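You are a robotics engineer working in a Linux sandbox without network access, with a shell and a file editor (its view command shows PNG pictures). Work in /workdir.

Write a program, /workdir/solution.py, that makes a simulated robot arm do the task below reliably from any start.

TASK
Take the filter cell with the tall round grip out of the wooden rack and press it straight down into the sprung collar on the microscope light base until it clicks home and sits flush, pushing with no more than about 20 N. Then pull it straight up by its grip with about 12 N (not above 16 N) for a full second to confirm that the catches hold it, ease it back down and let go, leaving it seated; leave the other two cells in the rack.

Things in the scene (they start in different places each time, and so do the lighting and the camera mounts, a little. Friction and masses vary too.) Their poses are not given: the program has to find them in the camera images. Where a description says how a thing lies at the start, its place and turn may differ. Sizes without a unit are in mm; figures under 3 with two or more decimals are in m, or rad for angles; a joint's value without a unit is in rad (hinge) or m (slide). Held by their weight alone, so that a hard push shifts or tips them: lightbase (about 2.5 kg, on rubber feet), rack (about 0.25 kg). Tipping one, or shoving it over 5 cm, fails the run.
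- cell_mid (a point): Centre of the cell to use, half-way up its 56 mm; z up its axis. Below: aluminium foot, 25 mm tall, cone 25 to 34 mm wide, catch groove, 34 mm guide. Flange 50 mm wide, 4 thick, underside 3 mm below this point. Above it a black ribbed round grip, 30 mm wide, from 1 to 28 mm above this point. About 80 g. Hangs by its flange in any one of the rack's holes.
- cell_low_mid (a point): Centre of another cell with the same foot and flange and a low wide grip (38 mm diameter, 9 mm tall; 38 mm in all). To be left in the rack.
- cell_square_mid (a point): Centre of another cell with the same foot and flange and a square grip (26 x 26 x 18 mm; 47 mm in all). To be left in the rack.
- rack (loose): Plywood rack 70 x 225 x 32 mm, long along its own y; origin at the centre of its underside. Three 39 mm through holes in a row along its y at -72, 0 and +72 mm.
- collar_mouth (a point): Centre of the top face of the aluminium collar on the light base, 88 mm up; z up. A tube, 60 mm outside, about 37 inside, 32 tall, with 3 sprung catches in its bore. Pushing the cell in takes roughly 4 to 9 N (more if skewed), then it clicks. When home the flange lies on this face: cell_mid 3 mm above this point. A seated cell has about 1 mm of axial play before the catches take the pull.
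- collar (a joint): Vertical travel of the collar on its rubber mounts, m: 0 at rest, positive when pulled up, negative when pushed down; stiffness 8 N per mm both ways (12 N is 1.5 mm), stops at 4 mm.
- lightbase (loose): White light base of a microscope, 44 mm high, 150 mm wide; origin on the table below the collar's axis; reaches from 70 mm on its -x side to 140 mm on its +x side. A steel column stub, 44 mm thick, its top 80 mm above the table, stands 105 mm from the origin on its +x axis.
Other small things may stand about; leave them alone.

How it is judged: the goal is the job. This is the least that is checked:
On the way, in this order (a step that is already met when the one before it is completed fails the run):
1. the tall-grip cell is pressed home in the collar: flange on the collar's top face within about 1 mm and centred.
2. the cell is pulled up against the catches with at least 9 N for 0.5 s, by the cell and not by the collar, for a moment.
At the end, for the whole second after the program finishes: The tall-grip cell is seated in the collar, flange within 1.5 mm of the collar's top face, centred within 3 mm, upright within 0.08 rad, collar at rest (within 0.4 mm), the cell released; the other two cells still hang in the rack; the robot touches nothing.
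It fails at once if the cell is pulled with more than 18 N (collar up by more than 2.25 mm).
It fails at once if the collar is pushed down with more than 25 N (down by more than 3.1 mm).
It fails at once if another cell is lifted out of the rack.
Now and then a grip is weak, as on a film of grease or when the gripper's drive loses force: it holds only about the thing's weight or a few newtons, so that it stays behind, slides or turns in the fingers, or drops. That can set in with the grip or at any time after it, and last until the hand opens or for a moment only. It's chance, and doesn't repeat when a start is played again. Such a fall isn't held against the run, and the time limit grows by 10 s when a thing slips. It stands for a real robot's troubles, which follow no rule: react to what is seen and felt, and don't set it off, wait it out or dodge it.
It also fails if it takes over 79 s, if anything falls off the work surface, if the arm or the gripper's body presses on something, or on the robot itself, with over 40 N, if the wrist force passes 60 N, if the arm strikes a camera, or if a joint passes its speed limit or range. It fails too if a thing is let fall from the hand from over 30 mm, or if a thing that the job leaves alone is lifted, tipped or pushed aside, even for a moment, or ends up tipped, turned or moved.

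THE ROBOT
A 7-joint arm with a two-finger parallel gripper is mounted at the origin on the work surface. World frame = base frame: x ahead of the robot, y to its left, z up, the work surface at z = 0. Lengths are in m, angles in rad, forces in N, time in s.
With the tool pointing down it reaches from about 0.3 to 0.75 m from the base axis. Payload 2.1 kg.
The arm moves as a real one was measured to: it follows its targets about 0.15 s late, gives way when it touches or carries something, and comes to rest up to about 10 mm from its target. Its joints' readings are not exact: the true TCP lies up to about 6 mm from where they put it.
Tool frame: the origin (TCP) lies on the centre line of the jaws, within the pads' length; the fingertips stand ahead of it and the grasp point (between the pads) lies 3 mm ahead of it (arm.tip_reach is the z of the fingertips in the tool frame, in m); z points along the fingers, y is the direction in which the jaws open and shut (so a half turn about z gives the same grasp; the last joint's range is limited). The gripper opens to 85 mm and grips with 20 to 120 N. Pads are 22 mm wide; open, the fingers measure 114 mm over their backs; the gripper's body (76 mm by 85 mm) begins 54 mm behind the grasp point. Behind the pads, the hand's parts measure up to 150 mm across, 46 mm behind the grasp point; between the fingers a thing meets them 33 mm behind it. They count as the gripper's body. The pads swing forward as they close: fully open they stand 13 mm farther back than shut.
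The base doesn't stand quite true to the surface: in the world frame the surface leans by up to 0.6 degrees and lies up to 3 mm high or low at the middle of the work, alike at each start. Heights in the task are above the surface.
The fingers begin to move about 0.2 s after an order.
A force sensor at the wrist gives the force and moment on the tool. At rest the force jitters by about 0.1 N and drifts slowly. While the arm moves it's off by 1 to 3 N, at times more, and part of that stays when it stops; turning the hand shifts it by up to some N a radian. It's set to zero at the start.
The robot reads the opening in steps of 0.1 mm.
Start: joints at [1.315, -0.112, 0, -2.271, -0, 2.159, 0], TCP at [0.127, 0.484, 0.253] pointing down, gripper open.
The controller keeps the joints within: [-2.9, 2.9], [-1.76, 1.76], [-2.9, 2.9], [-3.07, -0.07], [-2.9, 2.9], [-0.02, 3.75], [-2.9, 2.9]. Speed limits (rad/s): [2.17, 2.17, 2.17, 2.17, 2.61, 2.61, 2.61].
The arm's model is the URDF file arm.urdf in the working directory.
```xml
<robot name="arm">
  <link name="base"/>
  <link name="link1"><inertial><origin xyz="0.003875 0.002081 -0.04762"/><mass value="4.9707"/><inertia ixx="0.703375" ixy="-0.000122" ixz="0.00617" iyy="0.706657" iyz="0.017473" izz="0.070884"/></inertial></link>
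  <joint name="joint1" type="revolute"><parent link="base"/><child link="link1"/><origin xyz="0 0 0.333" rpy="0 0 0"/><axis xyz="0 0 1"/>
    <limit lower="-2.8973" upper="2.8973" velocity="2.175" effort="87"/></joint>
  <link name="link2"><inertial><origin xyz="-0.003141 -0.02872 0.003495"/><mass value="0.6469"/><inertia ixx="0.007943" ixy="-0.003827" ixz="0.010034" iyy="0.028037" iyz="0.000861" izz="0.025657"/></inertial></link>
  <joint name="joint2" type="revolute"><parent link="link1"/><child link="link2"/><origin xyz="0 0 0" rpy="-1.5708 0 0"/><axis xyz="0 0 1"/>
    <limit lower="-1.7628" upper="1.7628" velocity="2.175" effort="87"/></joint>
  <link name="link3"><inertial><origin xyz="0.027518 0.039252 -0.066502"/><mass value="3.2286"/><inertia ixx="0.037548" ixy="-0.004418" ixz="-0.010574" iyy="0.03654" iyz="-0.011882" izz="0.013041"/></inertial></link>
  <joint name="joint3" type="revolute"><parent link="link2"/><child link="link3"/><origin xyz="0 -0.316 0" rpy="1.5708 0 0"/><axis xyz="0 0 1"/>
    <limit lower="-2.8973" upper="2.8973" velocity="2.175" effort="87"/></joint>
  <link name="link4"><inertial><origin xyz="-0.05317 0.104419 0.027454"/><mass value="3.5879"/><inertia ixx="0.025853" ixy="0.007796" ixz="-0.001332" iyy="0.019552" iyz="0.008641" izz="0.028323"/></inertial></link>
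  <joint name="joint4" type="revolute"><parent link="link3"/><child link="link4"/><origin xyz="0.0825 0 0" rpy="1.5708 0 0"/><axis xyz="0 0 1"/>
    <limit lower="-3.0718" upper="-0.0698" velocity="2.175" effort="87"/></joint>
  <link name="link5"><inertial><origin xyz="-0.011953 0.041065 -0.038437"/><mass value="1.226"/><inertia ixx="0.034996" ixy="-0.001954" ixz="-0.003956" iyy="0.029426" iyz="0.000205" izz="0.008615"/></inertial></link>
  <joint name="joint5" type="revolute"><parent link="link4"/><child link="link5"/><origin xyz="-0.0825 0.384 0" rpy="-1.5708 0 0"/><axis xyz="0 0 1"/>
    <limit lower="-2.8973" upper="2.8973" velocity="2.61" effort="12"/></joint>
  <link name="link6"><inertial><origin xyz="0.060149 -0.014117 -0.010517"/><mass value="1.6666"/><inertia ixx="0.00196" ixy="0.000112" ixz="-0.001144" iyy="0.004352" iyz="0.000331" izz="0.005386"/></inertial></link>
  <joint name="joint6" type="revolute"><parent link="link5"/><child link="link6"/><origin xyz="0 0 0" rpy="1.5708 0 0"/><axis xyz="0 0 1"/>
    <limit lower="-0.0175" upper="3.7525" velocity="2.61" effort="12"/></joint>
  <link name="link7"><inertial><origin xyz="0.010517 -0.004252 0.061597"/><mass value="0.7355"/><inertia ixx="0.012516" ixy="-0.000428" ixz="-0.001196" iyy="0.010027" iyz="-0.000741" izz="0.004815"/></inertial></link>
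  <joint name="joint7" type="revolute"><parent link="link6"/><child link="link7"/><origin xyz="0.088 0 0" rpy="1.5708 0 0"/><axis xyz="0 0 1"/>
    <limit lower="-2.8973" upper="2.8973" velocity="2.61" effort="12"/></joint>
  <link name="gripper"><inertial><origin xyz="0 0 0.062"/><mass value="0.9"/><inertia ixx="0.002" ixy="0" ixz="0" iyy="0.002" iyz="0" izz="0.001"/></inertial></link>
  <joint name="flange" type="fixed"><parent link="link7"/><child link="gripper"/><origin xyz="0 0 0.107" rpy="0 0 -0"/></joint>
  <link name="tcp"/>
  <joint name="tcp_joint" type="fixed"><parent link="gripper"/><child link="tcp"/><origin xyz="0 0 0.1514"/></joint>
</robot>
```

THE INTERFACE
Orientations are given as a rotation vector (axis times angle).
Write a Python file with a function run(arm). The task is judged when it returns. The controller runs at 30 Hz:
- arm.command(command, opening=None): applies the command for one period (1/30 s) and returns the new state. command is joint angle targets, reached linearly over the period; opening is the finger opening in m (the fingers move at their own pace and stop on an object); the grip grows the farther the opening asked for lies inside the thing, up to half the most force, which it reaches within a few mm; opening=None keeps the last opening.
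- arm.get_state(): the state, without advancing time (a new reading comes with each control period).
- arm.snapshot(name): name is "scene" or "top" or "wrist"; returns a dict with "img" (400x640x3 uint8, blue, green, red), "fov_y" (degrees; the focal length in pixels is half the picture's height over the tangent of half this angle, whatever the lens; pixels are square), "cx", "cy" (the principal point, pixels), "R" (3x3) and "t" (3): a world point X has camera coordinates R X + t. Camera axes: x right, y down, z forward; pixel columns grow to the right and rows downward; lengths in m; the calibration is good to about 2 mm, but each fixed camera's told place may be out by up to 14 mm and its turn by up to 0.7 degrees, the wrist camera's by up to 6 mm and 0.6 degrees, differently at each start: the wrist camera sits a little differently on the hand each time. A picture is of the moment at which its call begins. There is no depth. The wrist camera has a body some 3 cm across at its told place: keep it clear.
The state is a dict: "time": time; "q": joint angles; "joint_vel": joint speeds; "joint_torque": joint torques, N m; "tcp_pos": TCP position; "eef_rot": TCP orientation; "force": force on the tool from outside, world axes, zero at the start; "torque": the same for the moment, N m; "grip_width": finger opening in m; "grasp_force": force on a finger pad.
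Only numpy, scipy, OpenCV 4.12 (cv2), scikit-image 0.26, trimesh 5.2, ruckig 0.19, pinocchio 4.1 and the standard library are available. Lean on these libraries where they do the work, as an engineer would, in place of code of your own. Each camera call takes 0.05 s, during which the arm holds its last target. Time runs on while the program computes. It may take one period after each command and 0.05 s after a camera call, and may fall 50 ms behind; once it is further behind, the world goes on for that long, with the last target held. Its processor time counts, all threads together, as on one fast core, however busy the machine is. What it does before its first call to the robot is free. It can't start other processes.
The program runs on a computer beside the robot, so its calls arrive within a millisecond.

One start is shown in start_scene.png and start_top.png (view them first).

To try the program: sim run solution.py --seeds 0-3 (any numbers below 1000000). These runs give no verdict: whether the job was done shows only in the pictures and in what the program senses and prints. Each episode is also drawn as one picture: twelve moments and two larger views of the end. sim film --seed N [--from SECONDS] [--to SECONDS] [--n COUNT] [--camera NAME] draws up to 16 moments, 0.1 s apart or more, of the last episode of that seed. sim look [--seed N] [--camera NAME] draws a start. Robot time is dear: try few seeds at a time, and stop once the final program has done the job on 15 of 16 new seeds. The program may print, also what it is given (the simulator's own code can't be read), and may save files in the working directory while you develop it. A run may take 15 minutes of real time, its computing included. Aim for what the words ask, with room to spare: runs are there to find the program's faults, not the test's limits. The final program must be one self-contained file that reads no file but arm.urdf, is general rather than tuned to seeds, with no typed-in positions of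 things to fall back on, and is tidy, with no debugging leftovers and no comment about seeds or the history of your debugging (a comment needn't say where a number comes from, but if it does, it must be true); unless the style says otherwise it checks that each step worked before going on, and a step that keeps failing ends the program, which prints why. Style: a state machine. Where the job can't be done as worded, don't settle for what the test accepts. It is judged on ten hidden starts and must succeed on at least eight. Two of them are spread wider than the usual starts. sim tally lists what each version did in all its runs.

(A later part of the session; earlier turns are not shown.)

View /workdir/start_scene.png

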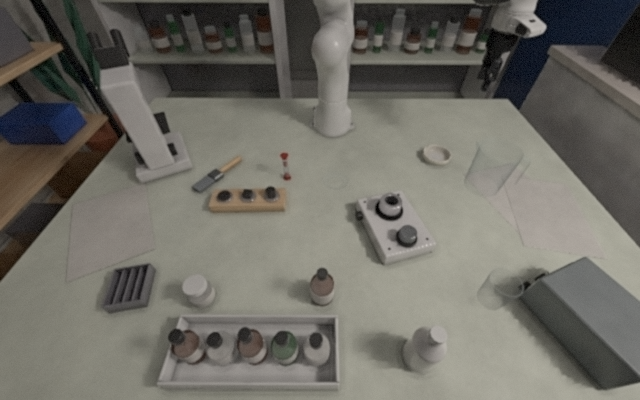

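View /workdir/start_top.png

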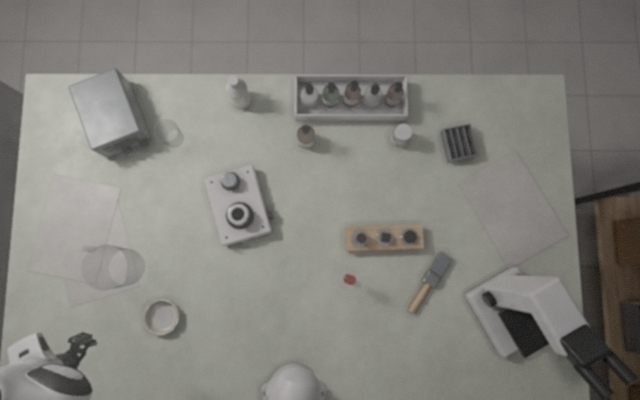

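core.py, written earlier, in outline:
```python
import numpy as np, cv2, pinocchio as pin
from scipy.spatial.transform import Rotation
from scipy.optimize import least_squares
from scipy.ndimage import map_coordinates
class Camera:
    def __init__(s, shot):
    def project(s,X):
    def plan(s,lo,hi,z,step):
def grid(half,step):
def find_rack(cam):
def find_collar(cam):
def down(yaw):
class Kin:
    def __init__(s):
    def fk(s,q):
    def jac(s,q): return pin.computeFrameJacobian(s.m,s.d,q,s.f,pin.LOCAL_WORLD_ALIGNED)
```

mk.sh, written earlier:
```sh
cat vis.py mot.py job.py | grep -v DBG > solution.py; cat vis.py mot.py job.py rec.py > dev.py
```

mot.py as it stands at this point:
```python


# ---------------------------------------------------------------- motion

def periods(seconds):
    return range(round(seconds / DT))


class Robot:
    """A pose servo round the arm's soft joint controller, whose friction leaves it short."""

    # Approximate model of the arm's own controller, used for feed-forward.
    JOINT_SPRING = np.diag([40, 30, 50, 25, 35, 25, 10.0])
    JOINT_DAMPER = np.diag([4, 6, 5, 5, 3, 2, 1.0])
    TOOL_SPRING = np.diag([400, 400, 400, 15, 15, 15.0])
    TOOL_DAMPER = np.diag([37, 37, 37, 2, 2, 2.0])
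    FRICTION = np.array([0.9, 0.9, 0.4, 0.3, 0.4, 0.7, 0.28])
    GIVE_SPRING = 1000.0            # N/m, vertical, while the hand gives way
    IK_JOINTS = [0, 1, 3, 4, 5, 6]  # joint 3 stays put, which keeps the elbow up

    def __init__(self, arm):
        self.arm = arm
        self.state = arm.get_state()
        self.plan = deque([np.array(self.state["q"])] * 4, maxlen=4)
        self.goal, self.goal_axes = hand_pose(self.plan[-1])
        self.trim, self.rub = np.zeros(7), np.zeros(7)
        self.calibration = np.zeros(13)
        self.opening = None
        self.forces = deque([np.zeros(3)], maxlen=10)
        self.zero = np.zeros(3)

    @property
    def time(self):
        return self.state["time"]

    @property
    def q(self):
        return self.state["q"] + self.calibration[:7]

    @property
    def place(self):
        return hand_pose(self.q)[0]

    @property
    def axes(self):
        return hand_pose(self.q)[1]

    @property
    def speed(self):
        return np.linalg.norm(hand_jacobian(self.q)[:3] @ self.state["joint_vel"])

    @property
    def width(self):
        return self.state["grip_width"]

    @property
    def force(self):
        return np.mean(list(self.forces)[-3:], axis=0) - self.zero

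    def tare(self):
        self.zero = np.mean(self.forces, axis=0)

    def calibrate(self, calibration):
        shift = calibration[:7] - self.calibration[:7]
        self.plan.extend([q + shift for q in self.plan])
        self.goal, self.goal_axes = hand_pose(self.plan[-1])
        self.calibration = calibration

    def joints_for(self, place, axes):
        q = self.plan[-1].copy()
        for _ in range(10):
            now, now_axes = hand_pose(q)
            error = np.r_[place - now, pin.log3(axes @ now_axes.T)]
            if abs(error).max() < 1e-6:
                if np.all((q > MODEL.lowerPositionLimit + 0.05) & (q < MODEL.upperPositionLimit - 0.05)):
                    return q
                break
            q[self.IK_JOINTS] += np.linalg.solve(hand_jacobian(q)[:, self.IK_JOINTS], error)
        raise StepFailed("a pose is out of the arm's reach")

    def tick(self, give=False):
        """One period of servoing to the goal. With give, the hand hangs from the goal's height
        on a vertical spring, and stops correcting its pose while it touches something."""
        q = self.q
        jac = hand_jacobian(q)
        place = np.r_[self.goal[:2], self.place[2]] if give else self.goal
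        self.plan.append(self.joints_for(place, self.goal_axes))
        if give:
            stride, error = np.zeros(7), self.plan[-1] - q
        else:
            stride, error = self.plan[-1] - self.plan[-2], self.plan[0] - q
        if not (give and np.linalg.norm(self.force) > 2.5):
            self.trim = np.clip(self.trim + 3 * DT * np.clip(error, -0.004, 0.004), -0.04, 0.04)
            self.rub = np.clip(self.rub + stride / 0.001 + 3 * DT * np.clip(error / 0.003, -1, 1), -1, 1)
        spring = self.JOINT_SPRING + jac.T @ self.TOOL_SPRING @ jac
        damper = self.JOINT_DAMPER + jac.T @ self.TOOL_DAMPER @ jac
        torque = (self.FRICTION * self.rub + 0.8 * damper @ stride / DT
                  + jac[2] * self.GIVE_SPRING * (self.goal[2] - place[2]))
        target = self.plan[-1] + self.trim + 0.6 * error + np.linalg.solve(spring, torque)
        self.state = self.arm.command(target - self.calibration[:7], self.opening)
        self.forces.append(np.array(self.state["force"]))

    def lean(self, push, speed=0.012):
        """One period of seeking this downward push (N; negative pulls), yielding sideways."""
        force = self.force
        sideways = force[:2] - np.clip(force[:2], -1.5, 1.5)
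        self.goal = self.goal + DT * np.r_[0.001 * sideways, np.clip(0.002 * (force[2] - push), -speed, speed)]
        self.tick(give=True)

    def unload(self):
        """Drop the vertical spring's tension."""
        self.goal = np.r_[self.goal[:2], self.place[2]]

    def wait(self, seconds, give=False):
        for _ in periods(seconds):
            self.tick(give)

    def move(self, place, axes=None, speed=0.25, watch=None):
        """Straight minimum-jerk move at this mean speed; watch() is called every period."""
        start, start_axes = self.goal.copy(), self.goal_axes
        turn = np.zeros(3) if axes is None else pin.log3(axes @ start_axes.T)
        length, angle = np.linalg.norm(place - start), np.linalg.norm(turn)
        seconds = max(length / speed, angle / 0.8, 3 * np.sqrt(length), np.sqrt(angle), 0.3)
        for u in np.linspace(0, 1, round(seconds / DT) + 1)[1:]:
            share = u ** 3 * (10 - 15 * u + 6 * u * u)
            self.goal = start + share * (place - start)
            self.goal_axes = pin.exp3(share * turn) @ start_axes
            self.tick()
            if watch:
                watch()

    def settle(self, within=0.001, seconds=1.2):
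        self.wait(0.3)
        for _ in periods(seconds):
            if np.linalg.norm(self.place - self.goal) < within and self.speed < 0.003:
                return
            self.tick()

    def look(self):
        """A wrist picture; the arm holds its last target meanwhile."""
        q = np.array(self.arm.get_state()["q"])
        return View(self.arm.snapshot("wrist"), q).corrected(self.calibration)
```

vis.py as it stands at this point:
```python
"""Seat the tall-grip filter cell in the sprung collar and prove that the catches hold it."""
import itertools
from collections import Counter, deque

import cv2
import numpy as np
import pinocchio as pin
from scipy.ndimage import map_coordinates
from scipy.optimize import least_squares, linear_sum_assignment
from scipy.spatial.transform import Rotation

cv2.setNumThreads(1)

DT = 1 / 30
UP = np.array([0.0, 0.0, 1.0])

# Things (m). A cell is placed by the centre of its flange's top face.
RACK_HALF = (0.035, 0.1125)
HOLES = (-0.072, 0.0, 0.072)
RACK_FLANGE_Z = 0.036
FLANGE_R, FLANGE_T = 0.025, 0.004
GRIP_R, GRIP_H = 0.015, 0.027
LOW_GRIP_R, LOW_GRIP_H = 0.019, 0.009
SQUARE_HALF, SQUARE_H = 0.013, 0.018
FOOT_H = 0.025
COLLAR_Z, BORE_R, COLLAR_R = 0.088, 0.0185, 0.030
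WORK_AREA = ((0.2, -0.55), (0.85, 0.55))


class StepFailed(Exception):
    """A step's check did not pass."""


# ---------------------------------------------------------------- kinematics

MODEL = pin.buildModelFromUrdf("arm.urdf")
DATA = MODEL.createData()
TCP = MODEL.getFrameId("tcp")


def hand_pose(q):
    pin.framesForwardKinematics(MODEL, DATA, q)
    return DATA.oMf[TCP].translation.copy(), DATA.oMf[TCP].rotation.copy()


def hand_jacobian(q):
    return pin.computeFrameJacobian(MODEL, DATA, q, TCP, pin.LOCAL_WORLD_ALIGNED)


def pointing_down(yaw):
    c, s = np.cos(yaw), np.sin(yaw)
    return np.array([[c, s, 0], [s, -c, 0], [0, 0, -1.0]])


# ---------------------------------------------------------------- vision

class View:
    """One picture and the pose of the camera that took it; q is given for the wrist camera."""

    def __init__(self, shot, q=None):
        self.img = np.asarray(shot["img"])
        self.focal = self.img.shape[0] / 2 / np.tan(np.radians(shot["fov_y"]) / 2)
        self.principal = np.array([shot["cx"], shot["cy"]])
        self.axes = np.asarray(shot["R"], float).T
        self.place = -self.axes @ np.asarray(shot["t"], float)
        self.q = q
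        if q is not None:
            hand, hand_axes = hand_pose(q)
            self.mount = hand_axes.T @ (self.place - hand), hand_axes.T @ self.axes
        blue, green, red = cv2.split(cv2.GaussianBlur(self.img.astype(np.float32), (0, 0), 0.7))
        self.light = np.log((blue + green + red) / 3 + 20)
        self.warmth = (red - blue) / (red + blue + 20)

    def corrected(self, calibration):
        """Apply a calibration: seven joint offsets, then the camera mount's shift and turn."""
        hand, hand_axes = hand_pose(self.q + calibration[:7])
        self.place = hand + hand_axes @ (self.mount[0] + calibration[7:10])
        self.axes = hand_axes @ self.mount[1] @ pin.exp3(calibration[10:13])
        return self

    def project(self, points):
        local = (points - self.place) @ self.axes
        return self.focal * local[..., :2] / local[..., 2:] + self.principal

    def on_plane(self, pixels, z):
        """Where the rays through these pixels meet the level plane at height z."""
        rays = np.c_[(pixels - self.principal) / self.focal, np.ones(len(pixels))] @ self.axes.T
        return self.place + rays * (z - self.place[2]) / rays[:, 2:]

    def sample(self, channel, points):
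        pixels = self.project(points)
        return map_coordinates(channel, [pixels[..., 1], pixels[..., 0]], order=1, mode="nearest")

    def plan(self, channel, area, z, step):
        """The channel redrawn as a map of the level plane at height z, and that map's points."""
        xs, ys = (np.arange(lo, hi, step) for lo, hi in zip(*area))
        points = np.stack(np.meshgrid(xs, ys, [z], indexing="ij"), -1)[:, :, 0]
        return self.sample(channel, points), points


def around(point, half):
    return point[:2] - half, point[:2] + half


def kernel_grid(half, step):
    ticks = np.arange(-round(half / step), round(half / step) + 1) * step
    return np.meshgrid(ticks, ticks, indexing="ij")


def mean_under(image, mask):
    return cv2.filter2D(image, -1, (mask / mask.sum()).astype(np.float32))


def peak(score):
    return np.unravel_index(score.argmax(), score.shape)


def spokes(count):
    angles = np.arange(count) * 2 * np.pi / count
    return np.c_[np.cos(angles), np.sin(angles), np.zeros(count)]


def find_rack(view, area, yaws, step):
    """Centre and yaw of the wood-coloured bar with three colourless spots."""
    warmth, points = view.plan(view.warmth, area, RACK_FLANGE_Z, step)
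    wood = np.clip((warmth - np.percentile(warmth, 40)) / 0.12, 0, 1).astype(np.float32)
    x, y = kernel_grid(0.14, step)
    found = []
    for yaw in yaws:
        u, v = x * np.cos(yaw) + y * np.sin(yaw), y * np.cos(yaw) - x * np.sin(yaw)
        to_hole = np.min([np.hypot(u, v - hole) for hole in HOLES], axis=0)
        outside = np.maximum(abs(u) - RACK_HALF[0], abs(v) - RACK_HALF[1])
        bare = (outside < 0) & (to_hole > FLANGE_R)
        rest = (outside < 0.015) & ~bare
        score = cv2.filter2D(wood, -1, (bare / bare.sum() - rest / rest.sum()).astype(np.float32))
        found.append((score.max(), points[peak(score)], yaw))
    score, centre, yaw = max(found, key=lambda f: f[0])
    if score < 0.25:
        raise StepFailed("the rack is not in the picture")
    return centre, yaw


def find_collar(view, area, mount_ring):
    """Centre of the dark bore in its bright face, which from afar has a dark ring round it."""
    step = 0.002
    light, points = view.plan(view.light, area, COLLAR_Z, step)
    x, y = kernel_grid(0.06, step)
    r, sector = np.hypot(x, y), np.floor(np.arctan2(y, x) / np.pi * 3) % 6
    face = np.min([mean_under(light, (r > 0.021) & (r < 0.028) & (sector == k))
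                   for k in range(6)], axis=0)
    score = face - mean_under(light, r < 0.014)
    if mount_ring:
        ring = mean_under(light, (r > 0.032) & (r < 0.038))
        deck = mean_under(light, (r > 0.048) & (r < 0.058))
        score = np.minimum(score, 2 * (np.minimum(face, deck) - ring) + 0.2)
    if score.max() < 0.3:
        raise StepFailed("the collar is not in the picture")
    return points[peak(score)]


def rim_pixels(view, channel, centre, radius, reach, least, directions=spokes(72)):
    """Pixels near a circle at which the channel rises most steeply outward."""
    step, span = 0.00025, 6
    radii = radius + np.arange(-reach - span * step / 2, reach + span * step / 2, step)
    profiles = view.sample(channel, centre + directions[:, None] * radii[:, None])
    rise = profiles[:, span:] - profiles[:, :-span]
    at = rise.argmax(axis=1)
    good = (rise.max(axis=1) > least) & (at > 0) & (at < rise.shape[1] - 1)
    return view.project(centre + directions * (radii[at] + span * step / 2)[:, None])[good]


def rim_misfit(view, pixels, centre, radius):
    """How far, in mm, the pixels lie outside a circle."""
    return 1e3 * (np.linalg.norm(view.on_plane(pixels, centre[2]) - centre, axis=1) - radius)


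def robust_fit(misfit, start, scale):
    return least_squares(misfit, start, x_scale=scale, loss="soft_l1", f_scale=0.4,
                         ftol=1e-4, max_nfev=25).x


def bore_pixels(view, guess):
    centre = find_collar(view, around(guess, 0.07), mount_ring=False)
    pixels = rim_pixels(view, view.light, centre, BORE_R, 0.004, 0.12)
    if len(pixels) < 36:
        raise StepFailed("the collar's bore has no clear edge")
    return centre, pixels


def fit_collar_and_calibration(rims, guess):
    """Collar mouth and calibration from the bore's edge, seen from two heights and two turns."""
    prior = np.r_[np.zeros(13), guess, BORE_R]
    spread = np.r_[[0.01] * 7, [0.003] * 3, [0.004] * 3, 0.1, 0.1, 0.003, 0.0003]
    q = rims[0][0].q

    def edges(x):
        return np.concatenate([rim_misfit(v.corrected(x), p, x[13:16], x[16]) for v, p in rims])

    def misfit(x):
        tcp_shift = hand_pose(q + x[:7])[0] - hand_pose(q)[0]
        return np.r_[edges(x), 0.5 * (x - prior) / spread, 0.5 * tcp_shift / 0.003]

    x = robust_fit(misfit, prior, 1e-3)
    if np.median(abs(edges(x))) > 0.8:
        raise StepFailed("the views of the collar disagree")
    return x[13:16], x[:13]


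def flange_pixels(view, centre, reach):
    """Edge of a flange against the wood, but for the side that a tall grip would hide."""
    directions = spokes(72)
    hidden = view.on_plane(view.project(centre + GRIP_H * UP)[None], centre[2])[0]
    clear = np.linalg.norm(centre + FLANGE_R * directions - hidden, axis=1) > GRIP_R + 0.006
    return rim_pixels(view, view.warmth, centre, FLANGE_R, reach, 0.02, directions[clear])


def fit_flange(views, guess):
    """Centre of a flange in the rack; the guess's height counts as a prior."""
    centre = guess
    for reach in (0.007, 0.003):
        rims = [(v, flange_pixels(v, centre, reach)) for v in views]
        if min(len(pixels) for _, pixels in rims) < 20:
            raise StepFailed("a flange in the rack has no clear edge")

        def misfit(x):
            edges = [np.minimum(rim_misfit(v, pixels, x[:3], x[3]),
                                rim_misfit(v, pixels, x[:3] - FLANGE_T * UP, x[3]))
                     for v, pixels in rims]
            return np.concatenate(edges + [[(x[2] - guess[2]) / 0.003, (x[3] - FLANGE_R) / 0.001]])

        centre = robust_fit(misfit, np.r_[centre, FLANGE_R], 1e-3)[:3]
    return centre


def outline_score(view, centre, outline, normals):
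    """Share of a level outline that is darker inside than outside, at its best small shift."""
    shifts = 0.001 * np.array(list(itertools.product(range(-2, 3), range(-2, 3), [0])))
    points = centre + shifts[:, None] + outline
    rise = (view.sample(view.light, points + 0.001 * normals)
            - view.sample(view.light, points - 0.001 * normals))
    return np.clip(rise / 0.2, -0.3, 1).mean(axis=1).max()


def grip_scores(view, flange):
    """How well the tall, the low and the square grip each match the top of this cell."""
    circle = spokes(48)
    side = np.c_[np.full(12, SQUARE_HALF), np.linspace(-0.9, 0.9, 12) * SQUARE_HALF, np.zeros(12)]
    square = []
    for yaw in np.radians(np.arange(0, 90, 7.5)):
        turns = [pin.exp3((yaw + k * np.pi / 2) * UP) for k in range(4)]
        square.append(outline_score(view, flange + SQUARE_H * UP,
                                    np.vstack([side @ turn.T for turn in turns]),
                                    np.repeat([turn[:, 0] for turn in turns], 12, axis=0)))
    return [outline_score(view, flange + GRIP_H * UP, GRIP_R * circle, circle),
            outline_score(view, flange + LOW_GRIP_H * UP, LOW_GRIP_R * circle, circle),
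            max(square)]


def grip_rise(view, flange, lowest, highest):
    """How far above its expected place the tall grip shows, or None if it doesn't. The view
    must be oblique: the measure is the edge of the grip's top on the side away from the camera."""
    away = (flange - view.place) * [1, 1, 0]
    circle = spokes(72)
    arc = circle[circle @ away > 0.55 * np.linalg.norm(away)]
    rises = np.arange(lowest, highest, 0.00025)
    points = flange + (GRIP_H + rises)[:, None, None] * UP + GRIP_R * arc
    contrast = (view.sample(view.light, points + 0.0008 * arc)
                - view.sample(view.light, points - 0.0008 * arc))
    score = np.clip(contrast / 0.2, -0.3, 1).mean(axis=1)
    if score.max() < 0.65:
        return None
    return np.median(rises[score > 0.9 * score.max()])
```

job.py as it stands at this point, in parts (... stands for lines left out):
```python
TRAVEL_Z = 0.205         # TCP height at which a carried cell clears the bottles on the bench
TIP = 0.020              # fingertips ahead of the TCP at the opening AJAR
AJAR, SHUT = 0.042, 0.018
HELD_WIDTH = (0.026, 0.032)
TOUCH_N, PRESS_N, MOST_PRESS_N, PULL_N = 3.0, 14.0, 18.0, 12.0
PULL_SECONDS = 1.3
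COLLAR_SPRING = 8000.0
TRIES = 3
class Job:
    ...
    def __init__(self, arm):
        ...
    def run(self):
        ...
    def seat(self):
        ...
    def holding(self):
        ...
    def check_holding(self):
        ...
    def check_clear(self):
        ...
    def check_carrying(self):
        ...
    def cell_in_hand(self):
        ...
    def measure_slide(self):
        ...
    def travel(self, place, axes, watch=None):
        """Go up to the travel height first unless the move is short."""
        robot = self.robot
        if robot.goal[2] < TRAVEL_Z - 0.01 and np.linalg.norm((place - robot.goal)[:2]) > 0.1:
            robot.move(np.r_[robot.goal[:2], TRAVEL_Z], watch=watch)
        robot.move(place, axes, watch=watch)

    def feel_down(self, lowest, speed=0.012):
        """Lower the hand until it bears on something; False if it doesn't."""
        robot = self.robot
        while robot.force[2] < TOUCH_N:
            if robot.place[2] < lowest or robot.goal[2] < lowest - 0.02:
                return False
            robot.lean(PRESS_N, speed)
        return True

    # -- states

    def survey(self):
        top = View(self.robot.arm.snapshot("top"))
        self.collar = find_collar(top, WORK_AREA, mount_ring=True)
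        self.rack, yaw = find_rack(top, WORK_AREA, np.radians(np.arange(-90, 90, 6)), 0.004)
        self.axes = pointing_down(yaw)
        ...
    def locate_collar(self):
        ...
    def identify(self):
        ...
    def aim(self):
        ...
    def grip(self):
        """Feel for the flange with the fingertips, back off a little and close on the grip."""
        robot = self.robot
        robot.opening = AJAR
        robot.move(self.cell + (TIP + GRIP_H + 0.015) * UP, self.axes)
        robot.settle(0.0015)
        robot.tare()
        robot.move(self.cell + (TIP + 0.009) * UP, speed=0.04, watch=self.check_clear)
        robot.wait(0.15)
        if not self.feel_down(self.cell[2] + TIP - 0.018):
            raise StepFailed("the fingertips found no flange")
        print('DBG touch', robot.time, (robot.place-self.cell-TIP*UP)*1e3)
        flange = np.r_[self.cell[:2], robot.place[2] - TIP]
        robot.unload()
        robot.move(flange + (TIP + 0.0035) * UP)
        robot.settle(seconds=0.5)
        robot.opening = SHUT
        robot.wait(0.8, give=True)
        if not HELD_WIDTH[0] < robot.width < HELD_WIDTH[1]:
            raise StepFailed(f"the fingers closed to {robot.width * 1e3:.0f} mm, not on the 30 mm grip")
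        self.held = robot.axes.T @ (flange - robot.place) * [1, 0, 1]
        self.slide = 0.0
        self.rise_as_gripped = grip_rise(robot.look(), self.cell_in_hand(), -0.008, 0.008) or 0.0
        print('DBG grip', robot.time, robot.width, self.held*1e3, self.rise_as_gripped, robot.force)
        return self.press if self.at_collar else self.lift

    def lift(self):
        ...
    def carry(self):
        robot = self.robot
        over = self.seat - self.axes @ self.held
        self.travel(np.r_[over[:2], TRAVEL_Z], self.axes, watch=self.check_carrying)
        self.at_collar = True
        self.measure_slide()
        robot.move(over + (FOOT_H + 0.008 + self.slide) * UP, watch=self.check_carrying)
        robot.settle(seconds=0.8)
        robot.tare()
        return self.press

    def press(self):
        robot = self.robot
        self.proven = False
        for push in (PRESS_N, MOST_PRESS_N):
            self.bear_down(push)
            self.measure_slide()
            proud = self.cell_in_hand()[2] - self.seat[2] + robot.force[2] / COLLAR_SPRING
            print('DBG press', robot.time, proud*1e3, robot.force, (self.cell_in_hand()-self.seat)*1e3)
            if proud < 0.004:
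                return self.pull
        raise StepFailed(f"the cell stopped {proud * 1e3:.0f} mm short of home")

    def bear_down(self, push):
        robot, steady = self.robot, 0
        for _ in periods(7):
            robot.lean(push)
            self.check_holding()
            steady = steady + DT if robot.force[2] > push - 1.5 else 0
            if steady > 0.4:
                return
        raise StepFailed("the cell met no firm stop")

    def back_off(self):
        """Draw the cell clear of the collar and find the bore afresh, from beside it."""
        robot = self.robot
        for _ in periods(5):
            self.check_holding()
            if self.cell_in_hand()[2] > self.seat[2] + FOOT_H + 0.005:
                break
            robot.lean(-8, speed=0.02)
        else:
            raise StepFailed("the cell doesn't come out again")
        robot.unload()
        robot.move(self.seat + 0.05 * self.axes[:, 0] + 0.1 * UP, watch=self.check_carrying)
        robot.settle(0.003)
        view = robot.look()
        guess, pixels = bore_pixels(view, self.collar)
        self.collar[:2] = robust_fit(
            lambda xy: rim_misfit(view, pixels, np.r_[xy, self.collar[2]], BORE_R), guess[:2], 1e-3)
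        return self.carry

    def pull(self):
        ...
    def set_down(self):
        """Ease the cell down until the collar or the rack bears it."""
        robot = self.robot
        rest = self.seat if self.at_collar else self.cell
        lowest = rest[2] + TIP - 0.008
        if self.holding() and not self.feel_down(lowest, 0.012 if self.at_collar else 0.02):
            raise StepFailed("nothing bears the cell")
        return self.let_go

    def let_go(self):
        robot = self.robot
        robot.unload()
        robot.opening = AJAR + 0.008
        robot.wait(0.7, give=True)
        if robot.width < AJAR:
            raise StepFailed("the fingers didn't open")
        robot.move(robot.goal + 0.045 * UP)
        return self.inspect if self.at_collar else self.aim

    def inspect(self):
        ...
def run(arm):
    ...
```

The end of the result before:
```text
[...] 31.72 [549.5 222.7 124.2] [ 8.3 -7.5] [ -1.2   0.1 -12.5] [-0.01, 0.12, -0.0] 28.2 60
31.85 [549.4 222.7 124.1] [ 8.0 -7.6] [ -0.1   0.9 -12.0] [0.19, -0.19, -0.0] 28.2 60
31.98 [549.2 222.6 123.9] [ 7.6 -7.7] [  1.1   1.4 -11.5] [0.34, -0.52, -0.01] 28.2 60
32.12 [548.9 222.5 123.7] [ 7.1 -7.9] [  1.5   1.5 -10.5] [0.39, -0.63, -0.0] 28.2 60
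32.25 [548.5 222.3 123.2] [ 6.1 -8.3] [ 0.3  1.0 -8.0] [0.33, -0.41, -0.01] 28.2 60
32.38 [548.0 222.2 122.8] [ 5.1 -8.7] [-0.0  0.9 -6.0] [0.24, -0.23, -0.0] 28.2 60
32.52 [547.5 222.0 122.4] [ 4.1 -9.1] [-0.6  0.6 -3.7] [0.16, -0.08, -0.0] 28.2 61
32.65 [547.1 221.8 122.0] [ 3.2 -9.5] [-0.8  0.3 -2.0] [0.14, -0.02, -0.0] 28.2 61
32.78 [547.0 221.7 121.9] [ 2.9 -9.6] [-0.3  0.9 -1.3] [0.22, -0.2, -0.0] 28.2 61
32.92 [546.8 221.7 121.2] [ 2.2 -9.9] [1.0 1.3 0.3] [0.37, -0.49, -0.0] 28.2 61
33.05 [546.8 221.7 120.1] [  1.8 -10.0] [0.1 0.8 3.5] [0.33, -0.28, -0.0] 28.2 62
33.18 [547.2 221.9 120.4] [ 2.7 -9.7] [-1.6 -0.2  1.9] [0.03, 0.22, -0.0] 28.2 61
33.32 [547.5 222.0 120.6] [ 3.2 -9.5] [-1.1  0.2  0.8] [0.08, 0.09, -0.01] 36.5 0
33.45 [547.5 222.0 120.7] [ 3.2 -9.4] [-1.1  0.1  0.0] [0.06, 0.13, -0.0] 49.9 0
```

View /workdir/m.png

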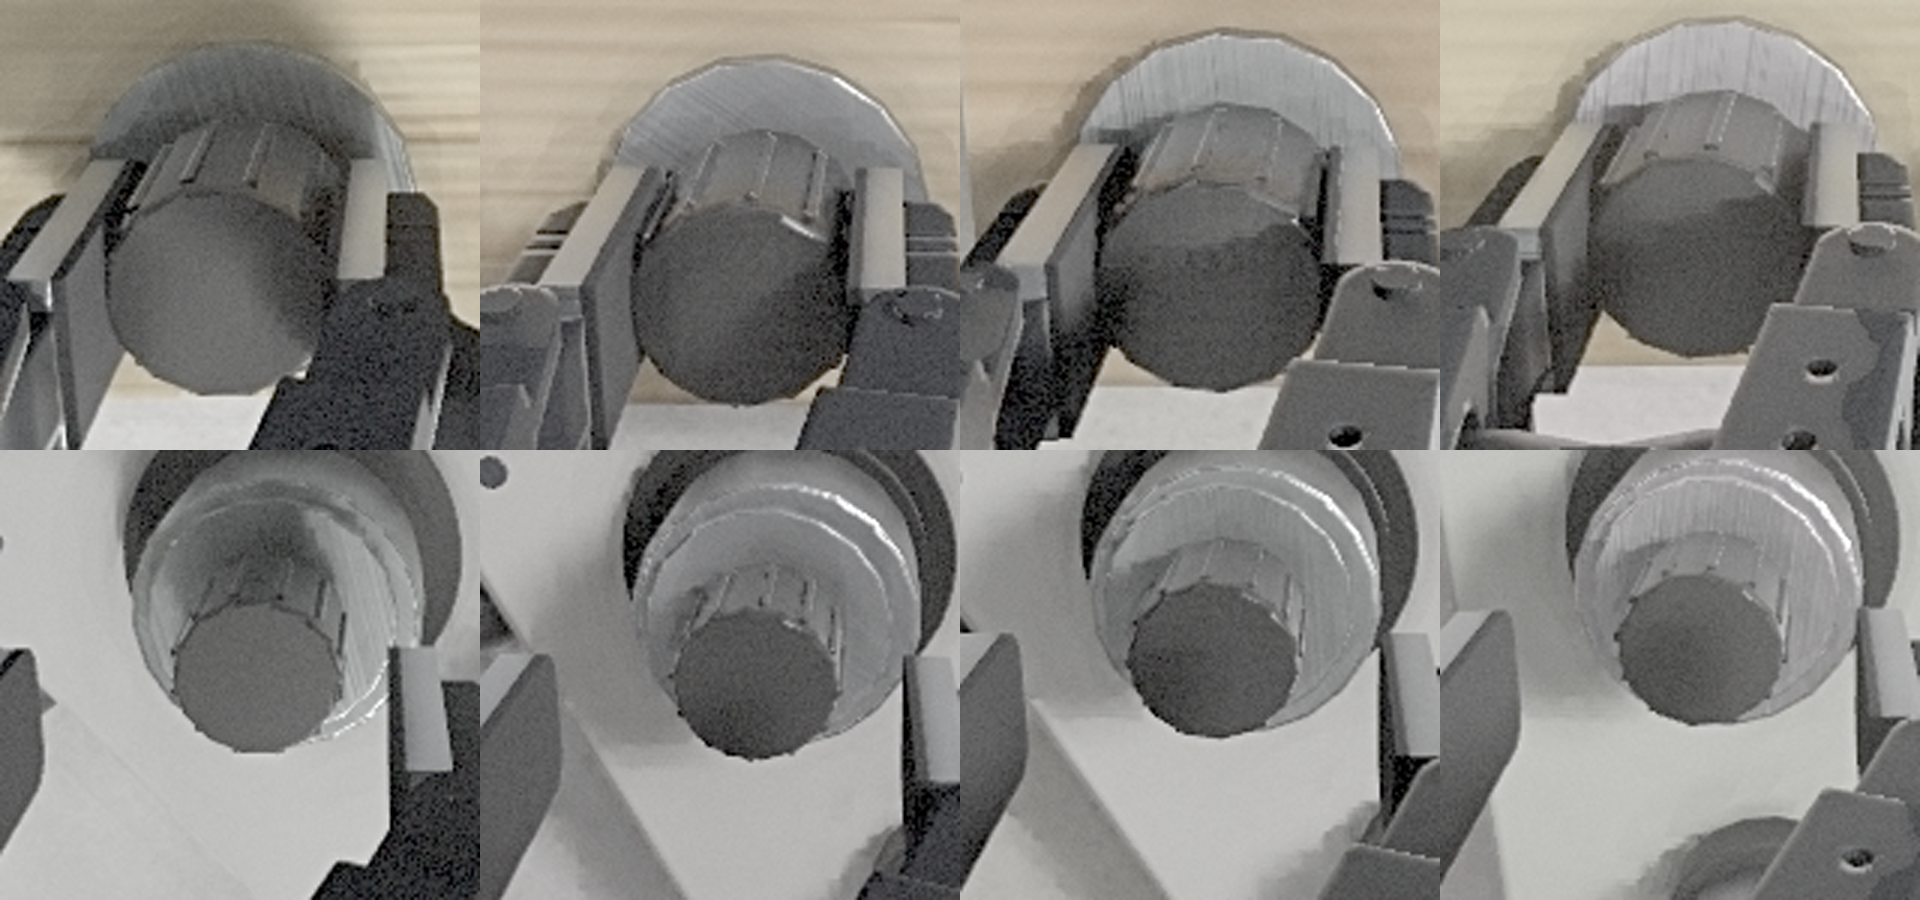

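```bash
cd /workdir; cat > plant2.py <<'E'
from core import *
K=Kin()
X0=np.r_[[1.1,1.1,.6,.5,.5,.8,.35], np.ones(7),np.ones(7), [1,1,1,1], [.1,.1,1.2,0.]]
class Plant:
    def __init__(s,q,x):
        s.q=q.copy();s.v=np.zeros(7);s.fr=x[:7];s.KQ=np.diag(x[7:14]*[40,30,50,25,35,25,10.]);s.KD=np.diag(x[14:21]*[4,6,5,5,3,2,1.])
        s.KX=np.repeat(x[21:23]*[400,15],3)[:,None];s.KXD=np.repeat(x[23:25]*[37,2],3)[:,None];s.arm=np.diag([x[25]]*4+[x[26]]*3);s.delay=x[27];s.st=x[28]
        s.h=[q.copy()]*6;s.f=np.zeros(7);s.ext=None;s.F=np.zeros(3)
    def step(s,qc,n=3):
        s.h=s.h[1:]+[qc.copy()]; J=K.jac(s.q); M=pin.crba(K.m,K.d,s.q).copy(); M=np.triu(M)+np.triu(M,1).T+s.arm
        Kk=s.KQ+J.T@(s.KX*J); D=s.KD+J.T@(s.KXD*J); h=DT/n
        A=np.linalg.inv(M+h/2*D+h*h/2*Kk); dg=np.diag(A)*h; hA=h*A.T
        for i in range(n):
            u=4+(i+.5)/n-s.delay; k=min(int(u),4); c=s.h[k]+(s.h[k+1]-s.h[k])*(u-k)
            if s.ext: s.F=s.ext(K.fk(s.q)[0],J[:3]@s.v)
            v=A@((M-h/2*D)@s.v+h*(Kk@(c-s.q)+J[:3].T@s.F+s.f)); fr=s.fr*(1+s.st*np.exp(-abs(s.v)/.02))
            for _ in range(3):
                for j in range(7):
                    nf=min(max(s.f[j]-v[j]/dg[j],-fr[j]),fr[j]); v+=hA[j]*(nf-s.f[j]); s.f[j]=nf
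            s.v=v; s.q=s.q+h*v
        return s.q
if __name__=='__main__':
    import pickle,sys
    np.set_printoptions(precision=2,suppress=True,linewidth=200)
    L=[l for l in pickle.load(open(f'd/r_{sys.argv[1]}.pkl','rb'))[0] if l[2]['time']<16]
    qc=[];idx=[];t=L[0][2]['time']-DT
    for l in L:
        qc+=qc[-1:]*int(round((l[2]['time']-t)/DT-1-.01)); qc.append(l[0]); idx.append(len(qc)-1); t=l[2]['time']
    q=np.array([l[2]['q'] for l in L])
    def res(x):
        P=Plant(q[0],x); return np.r_[(np.array([P.step(c) for c in qc])[idx]-q).ravel()*1e3,(x-X0)*5]
    def jac(x):
        r=res(x); return np.array([(res(x+.02*e)-r)/.02 for e in np.eye(len(x))]).T
    r=least_squares(res,X0+1e-3,jac,bounds=(0,3.5),max_nfev=25,loss='soft_l1',f_scale=1)
    print(r.x[:7],r.x[7:14],r.x[14:21],r.x[21:],r.fun[:-29].reshape(-1,7).std(0),sep='\n'); np.save(f'd/p_{sys.argv[1]}.npy',r.x)
E
export OMP_NUM_THREADS=1; for f in 96675 01201 53425 18605; do python3 plant2.py $f > d/o$f.txt & done; wait; cat d/o*.txt
```

```text
[1.02 2.12 0.67 0.81 1.68 1.44 0.42]
[1.34 1.67 0.67 2.69 2.39 1.52 1.57]
[1.79 1.13 1.58 2.2  1.22 1.69 1.79]
[1.6  0.88 0.9  1.03 0.3  0.08 1.81 0.05]
[1.11 2.51 1.57 2.78 0.74 2.09 0.66]
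[1.02 2.05 0.85 0.46 1.34 1.24 0.47]
[1.36 2.28 0.89 1.01 0.59 1.51 1.62]
[1.84 1.5  0.49 1.18 1.74 2.19 1.8 ]
[1.47 1.21 0.62 1.28 0.13 0.05 2.03 0.07]
[1.56 2.31 1.2  3.27 1.15 2.11 0.95]
[1.23 2.06 0.88 0.67 1.78 1.21 0.56]
[1.66 1.69 0.73 1.97 1.86 1.14 1.93]
[1.9  1.31 0.23 1.4  3.43 1.41 1.89]
[1.78 1.22 0.69 1.27 0.13 0.04 2.28 0.  ]
[1.2  2.35 1.49 2.82 0.39 1.53 0.7 ]
[1.09 2.07 0.87 0.59 1.84 1.25 0.39]
[1.31 1.77 1.11 2.17 2.18 1.3  1.51]
[2.   1.27 1.51 1.9  3.5  1.67 1.74]
[1.52 0.92 0.67 1.05 0.2  0.06 1.88 0.14]
[1.21 2.16 1.35 2.45 0.8  1.63 0.96]
```

```bash
cd /workdir; cat > tune2.py <<'E'
from plant2 import *
import glob,multiprocessing as mp
np.set_printoptions(precision=2,suppress=True,linewidth=200)
PS=[np.load(f) for f in sorted(glob.glob('d/p_*.npy'))]
KQ=np.diag([40,30,50,25,35,25,10.]);KD=np.diag([4,6,5,5,3,2,1.]);KX=np.array([400]*3+[15.]*3)[:,None];KXD=np.array([37]*3+[2.]*3)[:,None]
def trial(c,x,k):
    g,ki,ks,d0,df,lag,ec=c[:7];FR=c[7:]
    o=np.array([(.55,.2),(.42,-.2),(.64,-.1),(.5,.1)][k]); yaw=0
    qr=K.ik(np.r_[o+[0,.2],.2],down(0),np.array([.3,.1,0,-2.1,0,2.2,.3]));P=Plant(qr,x);p=K.fk(qr)[0];q=qr.copy();b=np.zeros(7);s=np.zeros(7);H=[qr]*7;out=[]
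    for d,z,T in (((0,0),.2,1.5),((.015,.07),.13,1.2),((0,.07),.1,.8),((0,.07),.065,1.1),((0,.07),.055,-1.2),((0,.07),.059,.4),((0,.07),.089,.8),((0,.07),.2,1.1),((0,.3),.2,1.6),((0,.3),.15,1),((0,.3),.125,-2)):
        tp=np.r_[o+d,z];p0=p;n=int(abs(T)*30);E=[];lat=0;vz=0;zp=K.fk(q)[0][2]
        for i in range(1,n+(19 if T>0 else 1)):
            u=min(i/n,1);u=u**3*(10-15*u+6*u*u) if T>0 else u;p=p0+(tp-p0)*u
            qr=K.ik(p,down(0),qr);H=H[1:]+[qr];l=int(lag);f=lag-l
            e=H[-1-l]*(1-f)+H[-2-l]*f-q; J=K.jac(q); Kk=KQ+J.T@(KX*J); D=KD+J.T@(KXD*J)
            b+=DT*ki*np.clip(e,-.004,.004)
            s=np.clip(s+(H[-1]-H[-2])/(d0*1e-3)+ks*DT*np.clip(e/(ec*1e-3),-1,1),-1,1)
            q=P.step(H[-1]+np.linalg.solve(Kk,FR*s+D@(H[-1]-H[-2])/DT*df)+b+g*e)
            pp,RR=K.fk(q); dv=(tp-p0)/np.linalg.norm(tp-p0); w=pp-tp; lat=max(lat,np.linalg.norm(w-dv*(w@dv)),w@dv); vz=max(vz,abs(pp[2]-zp)/DT);zp=pp[2]
            if i>=n+9:E.append(np.linalg.norm(pp-p)*1e3+.1e3*np.linalg.norm(pin.log3(RR@down(0).T)[:2]))
        out.append([lat*1e3,np.mean(E) if T>0 else vz*100])
    return np.array(out)
def cost(c):
    try: r=np.mean([np.mean(trial(c,x,k)**2) for k,x in enumerate(PS)])**.5
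    except Exception: r=99
    return r if np.isfinite(r) else 99
if __name__=='__main__':
    c0=np.array([.6,3,3,1,.8,3,3,.9,.9,.4,.3,.4,.7,.28]); print(cost(c0)); print(trial(c0,PS[0],0).T)
    mu=np.log(c0);sd=np.full(14,.35);rng=np.random.default_rng(0)
    with mp.Pool(4) as pool:
        for it in range(16):
            C=mu+sd*rng.standard_normal((40,14)); C[:,5]=np.minimum(C[:,5],np.log(4.9)); J=np.array(pool.map(cost,np.exp(C))); el=C[np.argsort(J)[:8]]
            sd=.6*sd+.4*np.sqrt(((el-mu)**2).mean(0)); mu=el.mean(0); print(J.min().round(2),np.exp(mu),flush=True)
    for k in range(4): print(trial(np.exp(mu),PS[k],k).T)
E
time OMP_NUM_THREADS=1 python3 tune2.py
```

```text
2.05305512651598
[[2.64 3.74 2.21 1.37 0.2  1.88 2.65 1.76 2.89 1.74 0.21]
 [2.03 1.39 1.26 0.4  1.65 1.59 2.45 0.9  1.39 1.26 2.33]]
1.6 [0.48 3.   3.37 0.93 0.58 3.28 3.19 0.67 0.86 0.34 0.26 0.38 0.86 0.28]
1.37 [0.44 2.73 4.13 1.11 0.59 4.23 3.6  0.57 1.03 0.32 0.27 0.41 0.89 0.29]
1.43 [0.56 2.17 4.84 0.99 0.46 4.33 4.13 0.45 1.03 0.24 0.23 0.43 0.87 0.3 ]
1.43 [0.61 1.75 5.55 0.98 0.43 4.51 3.63 0.45 0.99 0.22 0.2  0.47 0.82 0.3 ]
1.39 [0.72 1.63 4.81 0.88 0.4  4.52 3.05 0.43 1.07 0.18 0.19 0.45 0.85 0.26]
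1.33 [0.65 1.85 5.24 0.95 0.38 4.64 2.48 0.41 1.06 0.19 0.19 0.48 0.9  0.23]
1.26 [0.73 1.51 5.12 0.9  0.33 4.7  2.49 0.52 1.03 0.19 0.16 0.4  0.96 0.21]
1.32 [0.7  1.28 4.3  0.92 0.36 4.71 2.32 0.52 1.07 0.18 0.17 0.42 0.92 0.19]
1.24 [0.73 1.18 3.86 0.86 0.39 4.7  2.4  0.47 1.08 0.21 0.17 0.41 0.95 0.15]
1.2 [0.74 1.04 5.48 0.75 0.41 4.63 2.66 0.49 1.07 0.23 0.16 0.43 0.97 0.15]
1.19 [0.78 0.87 4.78 0.7  0.43 4.59 3.05 0.43 1.07 0.26 0.15 0.43 0.96 0.12]
1.16 [0.81 0.66 5.14 0.66 0.43 4.8  3.09 0.47 1.09 0.33 0.14 0.44 0.96 0.13]
1.14 [0.8  0.51 5.09 0.65 0.46 4.78 3.55 0.4  1.05 0.37 0.16 0.42 0.99 0.13]
1.08 [0.83 0.36 5.32 0.63 0.46 4.78 3.16 0.42 1.07 0.38 0.17 0.44 0.94 0.13]
1.08 [0.82 0.35 4.16 0.54 0.49 4.85 3.03 0.48 1.08 0.44 0.18 0.43 0.95 0.13]
1.06 [0.82 0.3  5.63 0.57 0.51 4.86 3.44 0.49 1.09 0.5  0.2  0.44 0.95 0.14]
[[2.1  1.55 0.82 0.44 0.29 0.89 0.95 0.84 1.73 0.71 0.43]
 [0.77 0.69 0.75 0.42 1.67 1.19 0.64 1.02 0.48 0.53 1.87]]
[[0.93 0.82 0.79 0.65 0.41 1.26 1.02 1.71 0.93 0.82 0.83]
 [0.64 0.45 0.71 0.44 1.48 1.1  0.77 0.69 0.86 0.83 1.66]]
[[1.14 0.53 0.67 0.6  0.31 1.53 0.83 1.17 1.45 0.56 0.53]
 [0.53 0.52 0.7  0.58 1.67 1.47 0.38 0.87 0.31 0.71 1.84]]
[[2.37 1.55 1.05 0.53 0.31 1.   1.28 1.66 1.1  0.95 0.48]
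 [1.14 0.67 0.42 0.32 1.96 1.4  0.54 0.83 0.44 0.58 2.69]]

real	1m56.841s
user	6m24.427s
sys	0m0.225s
```

```bash
cd /workdir; cat > ed.py <<'E'
def rep(s,a,b):
    assert s.count(a)==1,a
    return s.replace(a,b)
def between(s,a,b,new):
    i=s.index(a); j=s.index(b,i); return s[:i]+new+s[j:]
v=open('vis.py').read(); m=open('mot.py').read(); j=open('job.py').read()
def save():
    open('vis.py','w').write(v);open('mot.py','w').write(m);open('job.py','w').write(j)
E
python3 - <<'E'
exec(open('ed.py').read())
m=rep(m,'[0.9, 0.9, 0.4, 0.3, 0.4, 0.7, 0.28]','[0.5, 1.05, 0.35, 0.2, 0.4, 0.9, 0.18]')
m=rep(m,'* 4, maxlen=4)','* self.LAG, maxlen=self.LAG)')
m=rep(m,"    GIVE_SPRING","    LAG = 6                         # periods of the plan kept: the arm follows the oldest\n    GIVE_SPRING")
m=rep(m,'self.trim + 3 * DT','self.trim + 0.8 * DT')
m=rep(m,'stride / 0.001 + 3 * DT','stride / 0.0007 + 5 * DT')
m=rep(m,'0.8 * damper','0.48 * damper')
m=rep(m,'0.6 * error','0.75 * error')
v=rep(v,'GRIP_R, GRIP_H = 0.015, 0.027','GRIP_R, GRIP_H = 0.015, 0.027\nGRIP_TOP_R = 0.014       # the grip\'s top face, inside its ribs and chamfer')
v=rep(v,'* UP + GRIP_R * arc','* UP + GRIP_TOP_R * arc')
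v=rep(v,'GRIP_R * circle, circle),\n            outline_score(view, flange + LOW','GRIP_TOP_R * circle, circle),\n            outline_score(view, flange + LOW')
v=rep(v,'> 0.55 * np','> 0.75 * np')
j=between(j,'    def feel_down','    # -- states','''    def feel_down(self, lowest, watch=None):
        """Lower the hand slowly until it bears on something; False if it doesn't."""
        robot = self.robot
        while robot.force[2] < TOUCH_N and np.linalg.norm(robot.force) < 2 * TOUCH_N:
            if robot.goal[2] < lowest:
                return False
            robot.goal = robot.goal - 0.009 * DT * UP
            robot.tick()
            if watch:
                watch()
        return True

''')
j=rep(j,'''        robot.wait(0.15)
        if not self.feel_down(self.cell[2] + TIP - 0.018):''','''        if not self.feel_down(self.cell[2] + TIP - 0.022):''')
j=rep(j,'''        robot.opening = SHUT
        robot.wait(0.8, give=True)
''','''        for robot.opening in np.linspace(AJAR - 0.004, SHUT, 18):
            robot.tick(give=True)
        robot.wait(0.45, give=True)
''')
j=rep(j,'''        robot.tare()
        return self.press
''','''        robot.tare()
        if not self.feel_down(over[2] - 0.008, watch=self.check_holding):
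            raise StepFailed("the cell met no collar")
        return self.press
''')
j=rep(j,"FOOT_H + 0.008 + self.slide","FOOT_H + 0.007 + self.slide")
j=between(j,'    def press','    def back_off','''    def press(self):
        """Push to a firm stop, and harder if the cell neither clicked nor came down to its seat."""
        robot = self.robot
        self.proven = False
        for push, allowed in ((PRESS_N, 0.002), (MOST_PRESS_N, 0.008)):
            clicked = self.bear_down(push)
            self.measure_slide()
            proud = self.cell_in_hand()[2] - self.seat[2] + robot.force[2] / COLLAR_SPRING
            print('DBG press', robot.time, clicked, proud*1e3, robot.force, (self.cell_in_hand()-self.seat)*1e3)
            if proud < (0.005 if clicked else allowed):
                print(f"Pressed home with {robot.force[2]:.1f} N, {'with' if clicked else 'without'} a click.")
                return self.pull
        raise StepFailed(f"the cell stopped {proud * 1e3:.0f} mm short of home")

    def bear_down(self, push):
        """Press until the force stands at push; True if it dipped on the way, as in a click."""
        robot, steady, strongest, clicked = self.robot, 0, 0, False
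        for _ in periods(7):
            robot.lean(push)
            self.check_holding()
            strongest = max(strongest, robot.force[2])
            clicked |= strongest > TOUCH_N and robot.force[2] < strongest - 2
            steady = steady + DT if robot.force[2] > push - 1.5 else 0
            if steady > 0.4:
                return clicked
        raise StepFailed("the cell met no firm stop")

''')
j=between(j,'        rest = self.seat if','    def let_go','''        robot.goal = np.minimum(robot.goal, [np.inf, np.inf, robot.place[2] + 0.02])
        for _ in periods(4):
            if robot.force[2] > 1.5 or not self.holding():
                return self.let_go
            robot.lean(8, speed=0.015)
        raise StepFailed("nothing bears the cell")

''').replace("        robot.goal = np.minimum(robot.goal, [np.inf, np.inf, robot.place[2] + 0.02])\n","")
save()
E
sh mk.sh; sim run dev.py --seeds 10-15 | grep -v drawn
```

```text
seed 10: ran (35.57 s, 0.13 s of it while the program computed)
  peaks (forces smoothed over 0.04 s; joint_speed as a share of its limit): {'wrist_N': 13.03, 'joint_speed': 0.56}
  printed:
    DBG cal [504.13  47.1   89.02] [-2.57  0.52 -1.8  -4.09 16.71  4.92  3.52 -0.78 -1.12  1.06  8.04  8.41  1.36]
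    DBG id [0.44 0.63 0.96 0.93 0.46 0.63 0.47 0.88 0.59] 2
    DBG aim [ 479.81 -295.81   28.92] [0.91 0.57 0.51]
    DBG touch 14.85 [0.14 1.36 5.56]
    DBG grip 17.0167 0.02816 [-1.09  0.   24.91] -0.004749999999999997 [0.03 0.04 0.03]
    DBG slide 17.9333 2.42861286636753e-17
    DBG slide 20.7833 2.42861286636753e-17
    DBG slide 27.3 2.42861286636753e-17
    DBG press 27.3 True 0.04119502479707992 [-0.27  0.42 13.72] [ 0.25 -0.34 -1.67]
    Pressed home with 13.7 N, with a click.
    The catches held 11.8 N (peak 12.0 N) for 1.3 s.
    DBG pull 30.75 5.65378228112523 [  0.88   0.05 -11.94]
    DBG inspect -0.0027499999999999972
    Done at 34.2 s: the cell is seated and held the pull.
    d/r_42128.pkl
seed 11: ran (35.54 s, 0.11 s of it while the program computed)
  peaks (forces smoothed over 0.04 s; joint_speed as a share of its limit): {'wrist_N': 13.16, 'joint_speed': 0.56}
  printed:
    DBG cal [592.53 155.63  89.21] [ -3.37   5.47  -2.1   -0.76  21.75   3.32   2.4   -1.68   1.63   1.31   9.66 -10.73  -0.24]
    DBG id [0.94 0.4  0.64 0.66 0.84 0.59 0.64 0.46 0.76] 0
    DBG aim [586.24  -6.39  32.84] [0.98 0.53 0.52]
    DBG touch 15.025 [-0.66  1.02  2.53]
    DBG grip 17.1917 0.02816 [-0.14  0.   23.96] -0.0028749999999999956 [ 0.01 -0.12  0.67]
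    DBG slide 18.1083 2.42861286636753e-17
    DBG slide 20.3917 2.42861286636753e-17
    DBG slide 26.9417 0.0001250000000000244
    DBG press 26.9417 True -0.457203418231729 [-0.28 -0.47 13.73] [ 0.7  -0.38 -2.17]
    Pressed home with 13.7 N, with a click.
    The catches held 11.8 N (peak 12.1 N) for 1.3 s.
    DBG pull 30.5917 5.940247011255561 [ -1.54  -1.08 -12.02]
    DBG inspect -0.0038749999999999982
    Done at 34.2 s: the cell is seated and held the pull.
    d/r_04279.pkl
seed 12: ran (37.43 s, 0.1 s of it while the program computed)
  peaks (forces smoothed over 0.04 s; joint_speed as a share of its limit): {'wrist_N': 13.32, 'joint_speed': 0.56}
  printed:
    DBG cal [581.36 269.45  92.05] [-3.84  4.31 -0.21 -2.58 16.62  3.7   1.29  4.73  1.54  5.05  9.1   5.24  1.08]
    DBG id [0.52 0.42 0.88 0.57 0.79 0.62 0.87 0.46 0.55] 2
    DBG aim [ 563.05 -325.77   31.46] [1.   0.51 0.59]
    DBG touch 16.0833 [-0.3   1.16  1.23]
    DBG grip 18.25 0.02816 [-1.19  0.   24.97] -0.0017499999999999946 [ 0.17 -0.44  0.06]
    DBG slide 19.1667 2.42861286636753e-17
    DBG slide 22.6167 0.0001250000000000244
    DBG slide 29.3333 2.42861286636753e-17
    DBG press 29.3333 True -2.4760257028097166 [-0.63 -0.22 13.77] [ 0.58 -0.53 -4.2 ]
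    Pressed home with 13.8 N, with a click.
    The catches held 11.8 N (peak 12.1 N) for 1.3 s.
    DBG pull 32.7833 5.931764893094604 [ -1.09  -0.73 -11.98]
    DBG inspect -0.0027499999999999972
    Done at 36.1 s: the cell is seated and held the pull.
    d/r_62298.pkl
seed 13: ran (38.49 s, 0.12 s of it while the program computed)
  peaks (forces smoothed over 0.04 s; joint_speed as a share of its limit): {'wrist_N': 13.48, 'joint_speed': 0.56}
  printed:
    DBG cal [589.08 271.4   90.93] [-2.39  6.43 -2.5  -2.57 18.53  0.56 -1.09  1.07  3.77  2.99 -0.3  -2.93 -0.56]
    DBG id [0.42 1.   0.36 0.75 0.48 0.38 0.46 0.67 0.78] 1
    DBG aim [ 589.16 -251.4    32.81] [1.   0.52 0.52]
    DBG touch 16.8417 [-0.86  0.79 -1.09]
    DBG grip 19.0083 0.02816 [-1.49  0.   24.62] 0.0008750000000000077 [-0.14 -0.15  0.29]
    DBG slide 19.925 2.42861286636753e-17
    DBG slide 23.175 2.42861286636753e-17
    DBG slide 29.9917 0.0001250000000000244
    DBG press 29.9917 True -2.895082147604986 [-0.1  -0.12 13.71] [ 0.46 -0.27 -4.61]
    Pressed home with 13.7 N, with a click.
    The catches held 11.8 N (peak 12.1 N) for 1.3 s.
    DBG pull 33.6083 6.061614278137839 [ -1.57  -1.18 -11.94]
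    DBG inspect -0.0016249999999999962
    Done at 37.1 s: the cell is seated and held the pull.
    d/r_85148.pkl
seed 14: stopped at 10.87 s: the force at the wrist passed 60 N (10.87 s, 0.1 s of it while the program computed)
  peaks (forces smoothed over 0.04 s; joint_speed as a share of its limit): {'wrist_N': 109.08, 'joint_speed': 0.92}
  printed:
    DBG cal [617.14 219.05 143.  ] [   1.29  120.25    3.47   67.28 -245.82  204.13  -56.16   16.3    -5.02   75.62 -107.39   -9.71  -51.03]
    9.8 s, identify: a flange in the rack has no clear edge
    10.7 s, identify: a pose is out of the arm's reach
    10.7 s, identify: a pose is out of the arm's reach
    Stopped: 'identify' failed 3 times, last because a pose is out of the arm's reach.
    d/r_32237.pkl
seed 15: ran (38.08 s, 0.11 s of it while the program computed)
  peaks (forces smoothed over 0.04 s; joint_speed as a share of its limit): {'wrist_N': 13.42, 'joint_speed': 0.56}
  printed:
    DBG cal [502.07 255.45  91.17] [-1.72  3.15 -2.4  -2.19 15.72  3.15 -0.91  2.93 -3.31  3.33 11.83  7.32  0.33]
    DBG id [0.39 0.52 0.76 0.9  0.46 0.6  0.41 0.82 0.52] 2
    DBG aim [ 553.47 -380.59   33.47] [0.91 0.51 0.48]
    DBG touch 16.0917 [-0.3   1.33 -0.39]
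    DBG grip 18.2583 0.02816 [-1.19 -0.   25.04] -0.001124999999999994 [ 0.41 -0.46  1.12]
    DBG slide 19.175 -0.00012499999999997582
    DBG slide 22.825 -0.00012499999999997582
    DBG slide 29.475 -0.00024999999999997594
    DBG press 29.475 True -1.291513261058139 [-0.54 -0.58 13.77] [ 0.69 -0.07 -3.01]
    Pressed home with 13.8 N, with a click.
    The catches held 11.8 N (peak 12.1 N) for 1.3 s.
    DBG pull 33.225 5.883619641504856 [ -1.51  -1.4  -11.99]
    DBG inspect -0.002624999999999997
    Done at 36.7 s: the cell is seated and held the pull.
    d/r_01905.pkl
6 run
```

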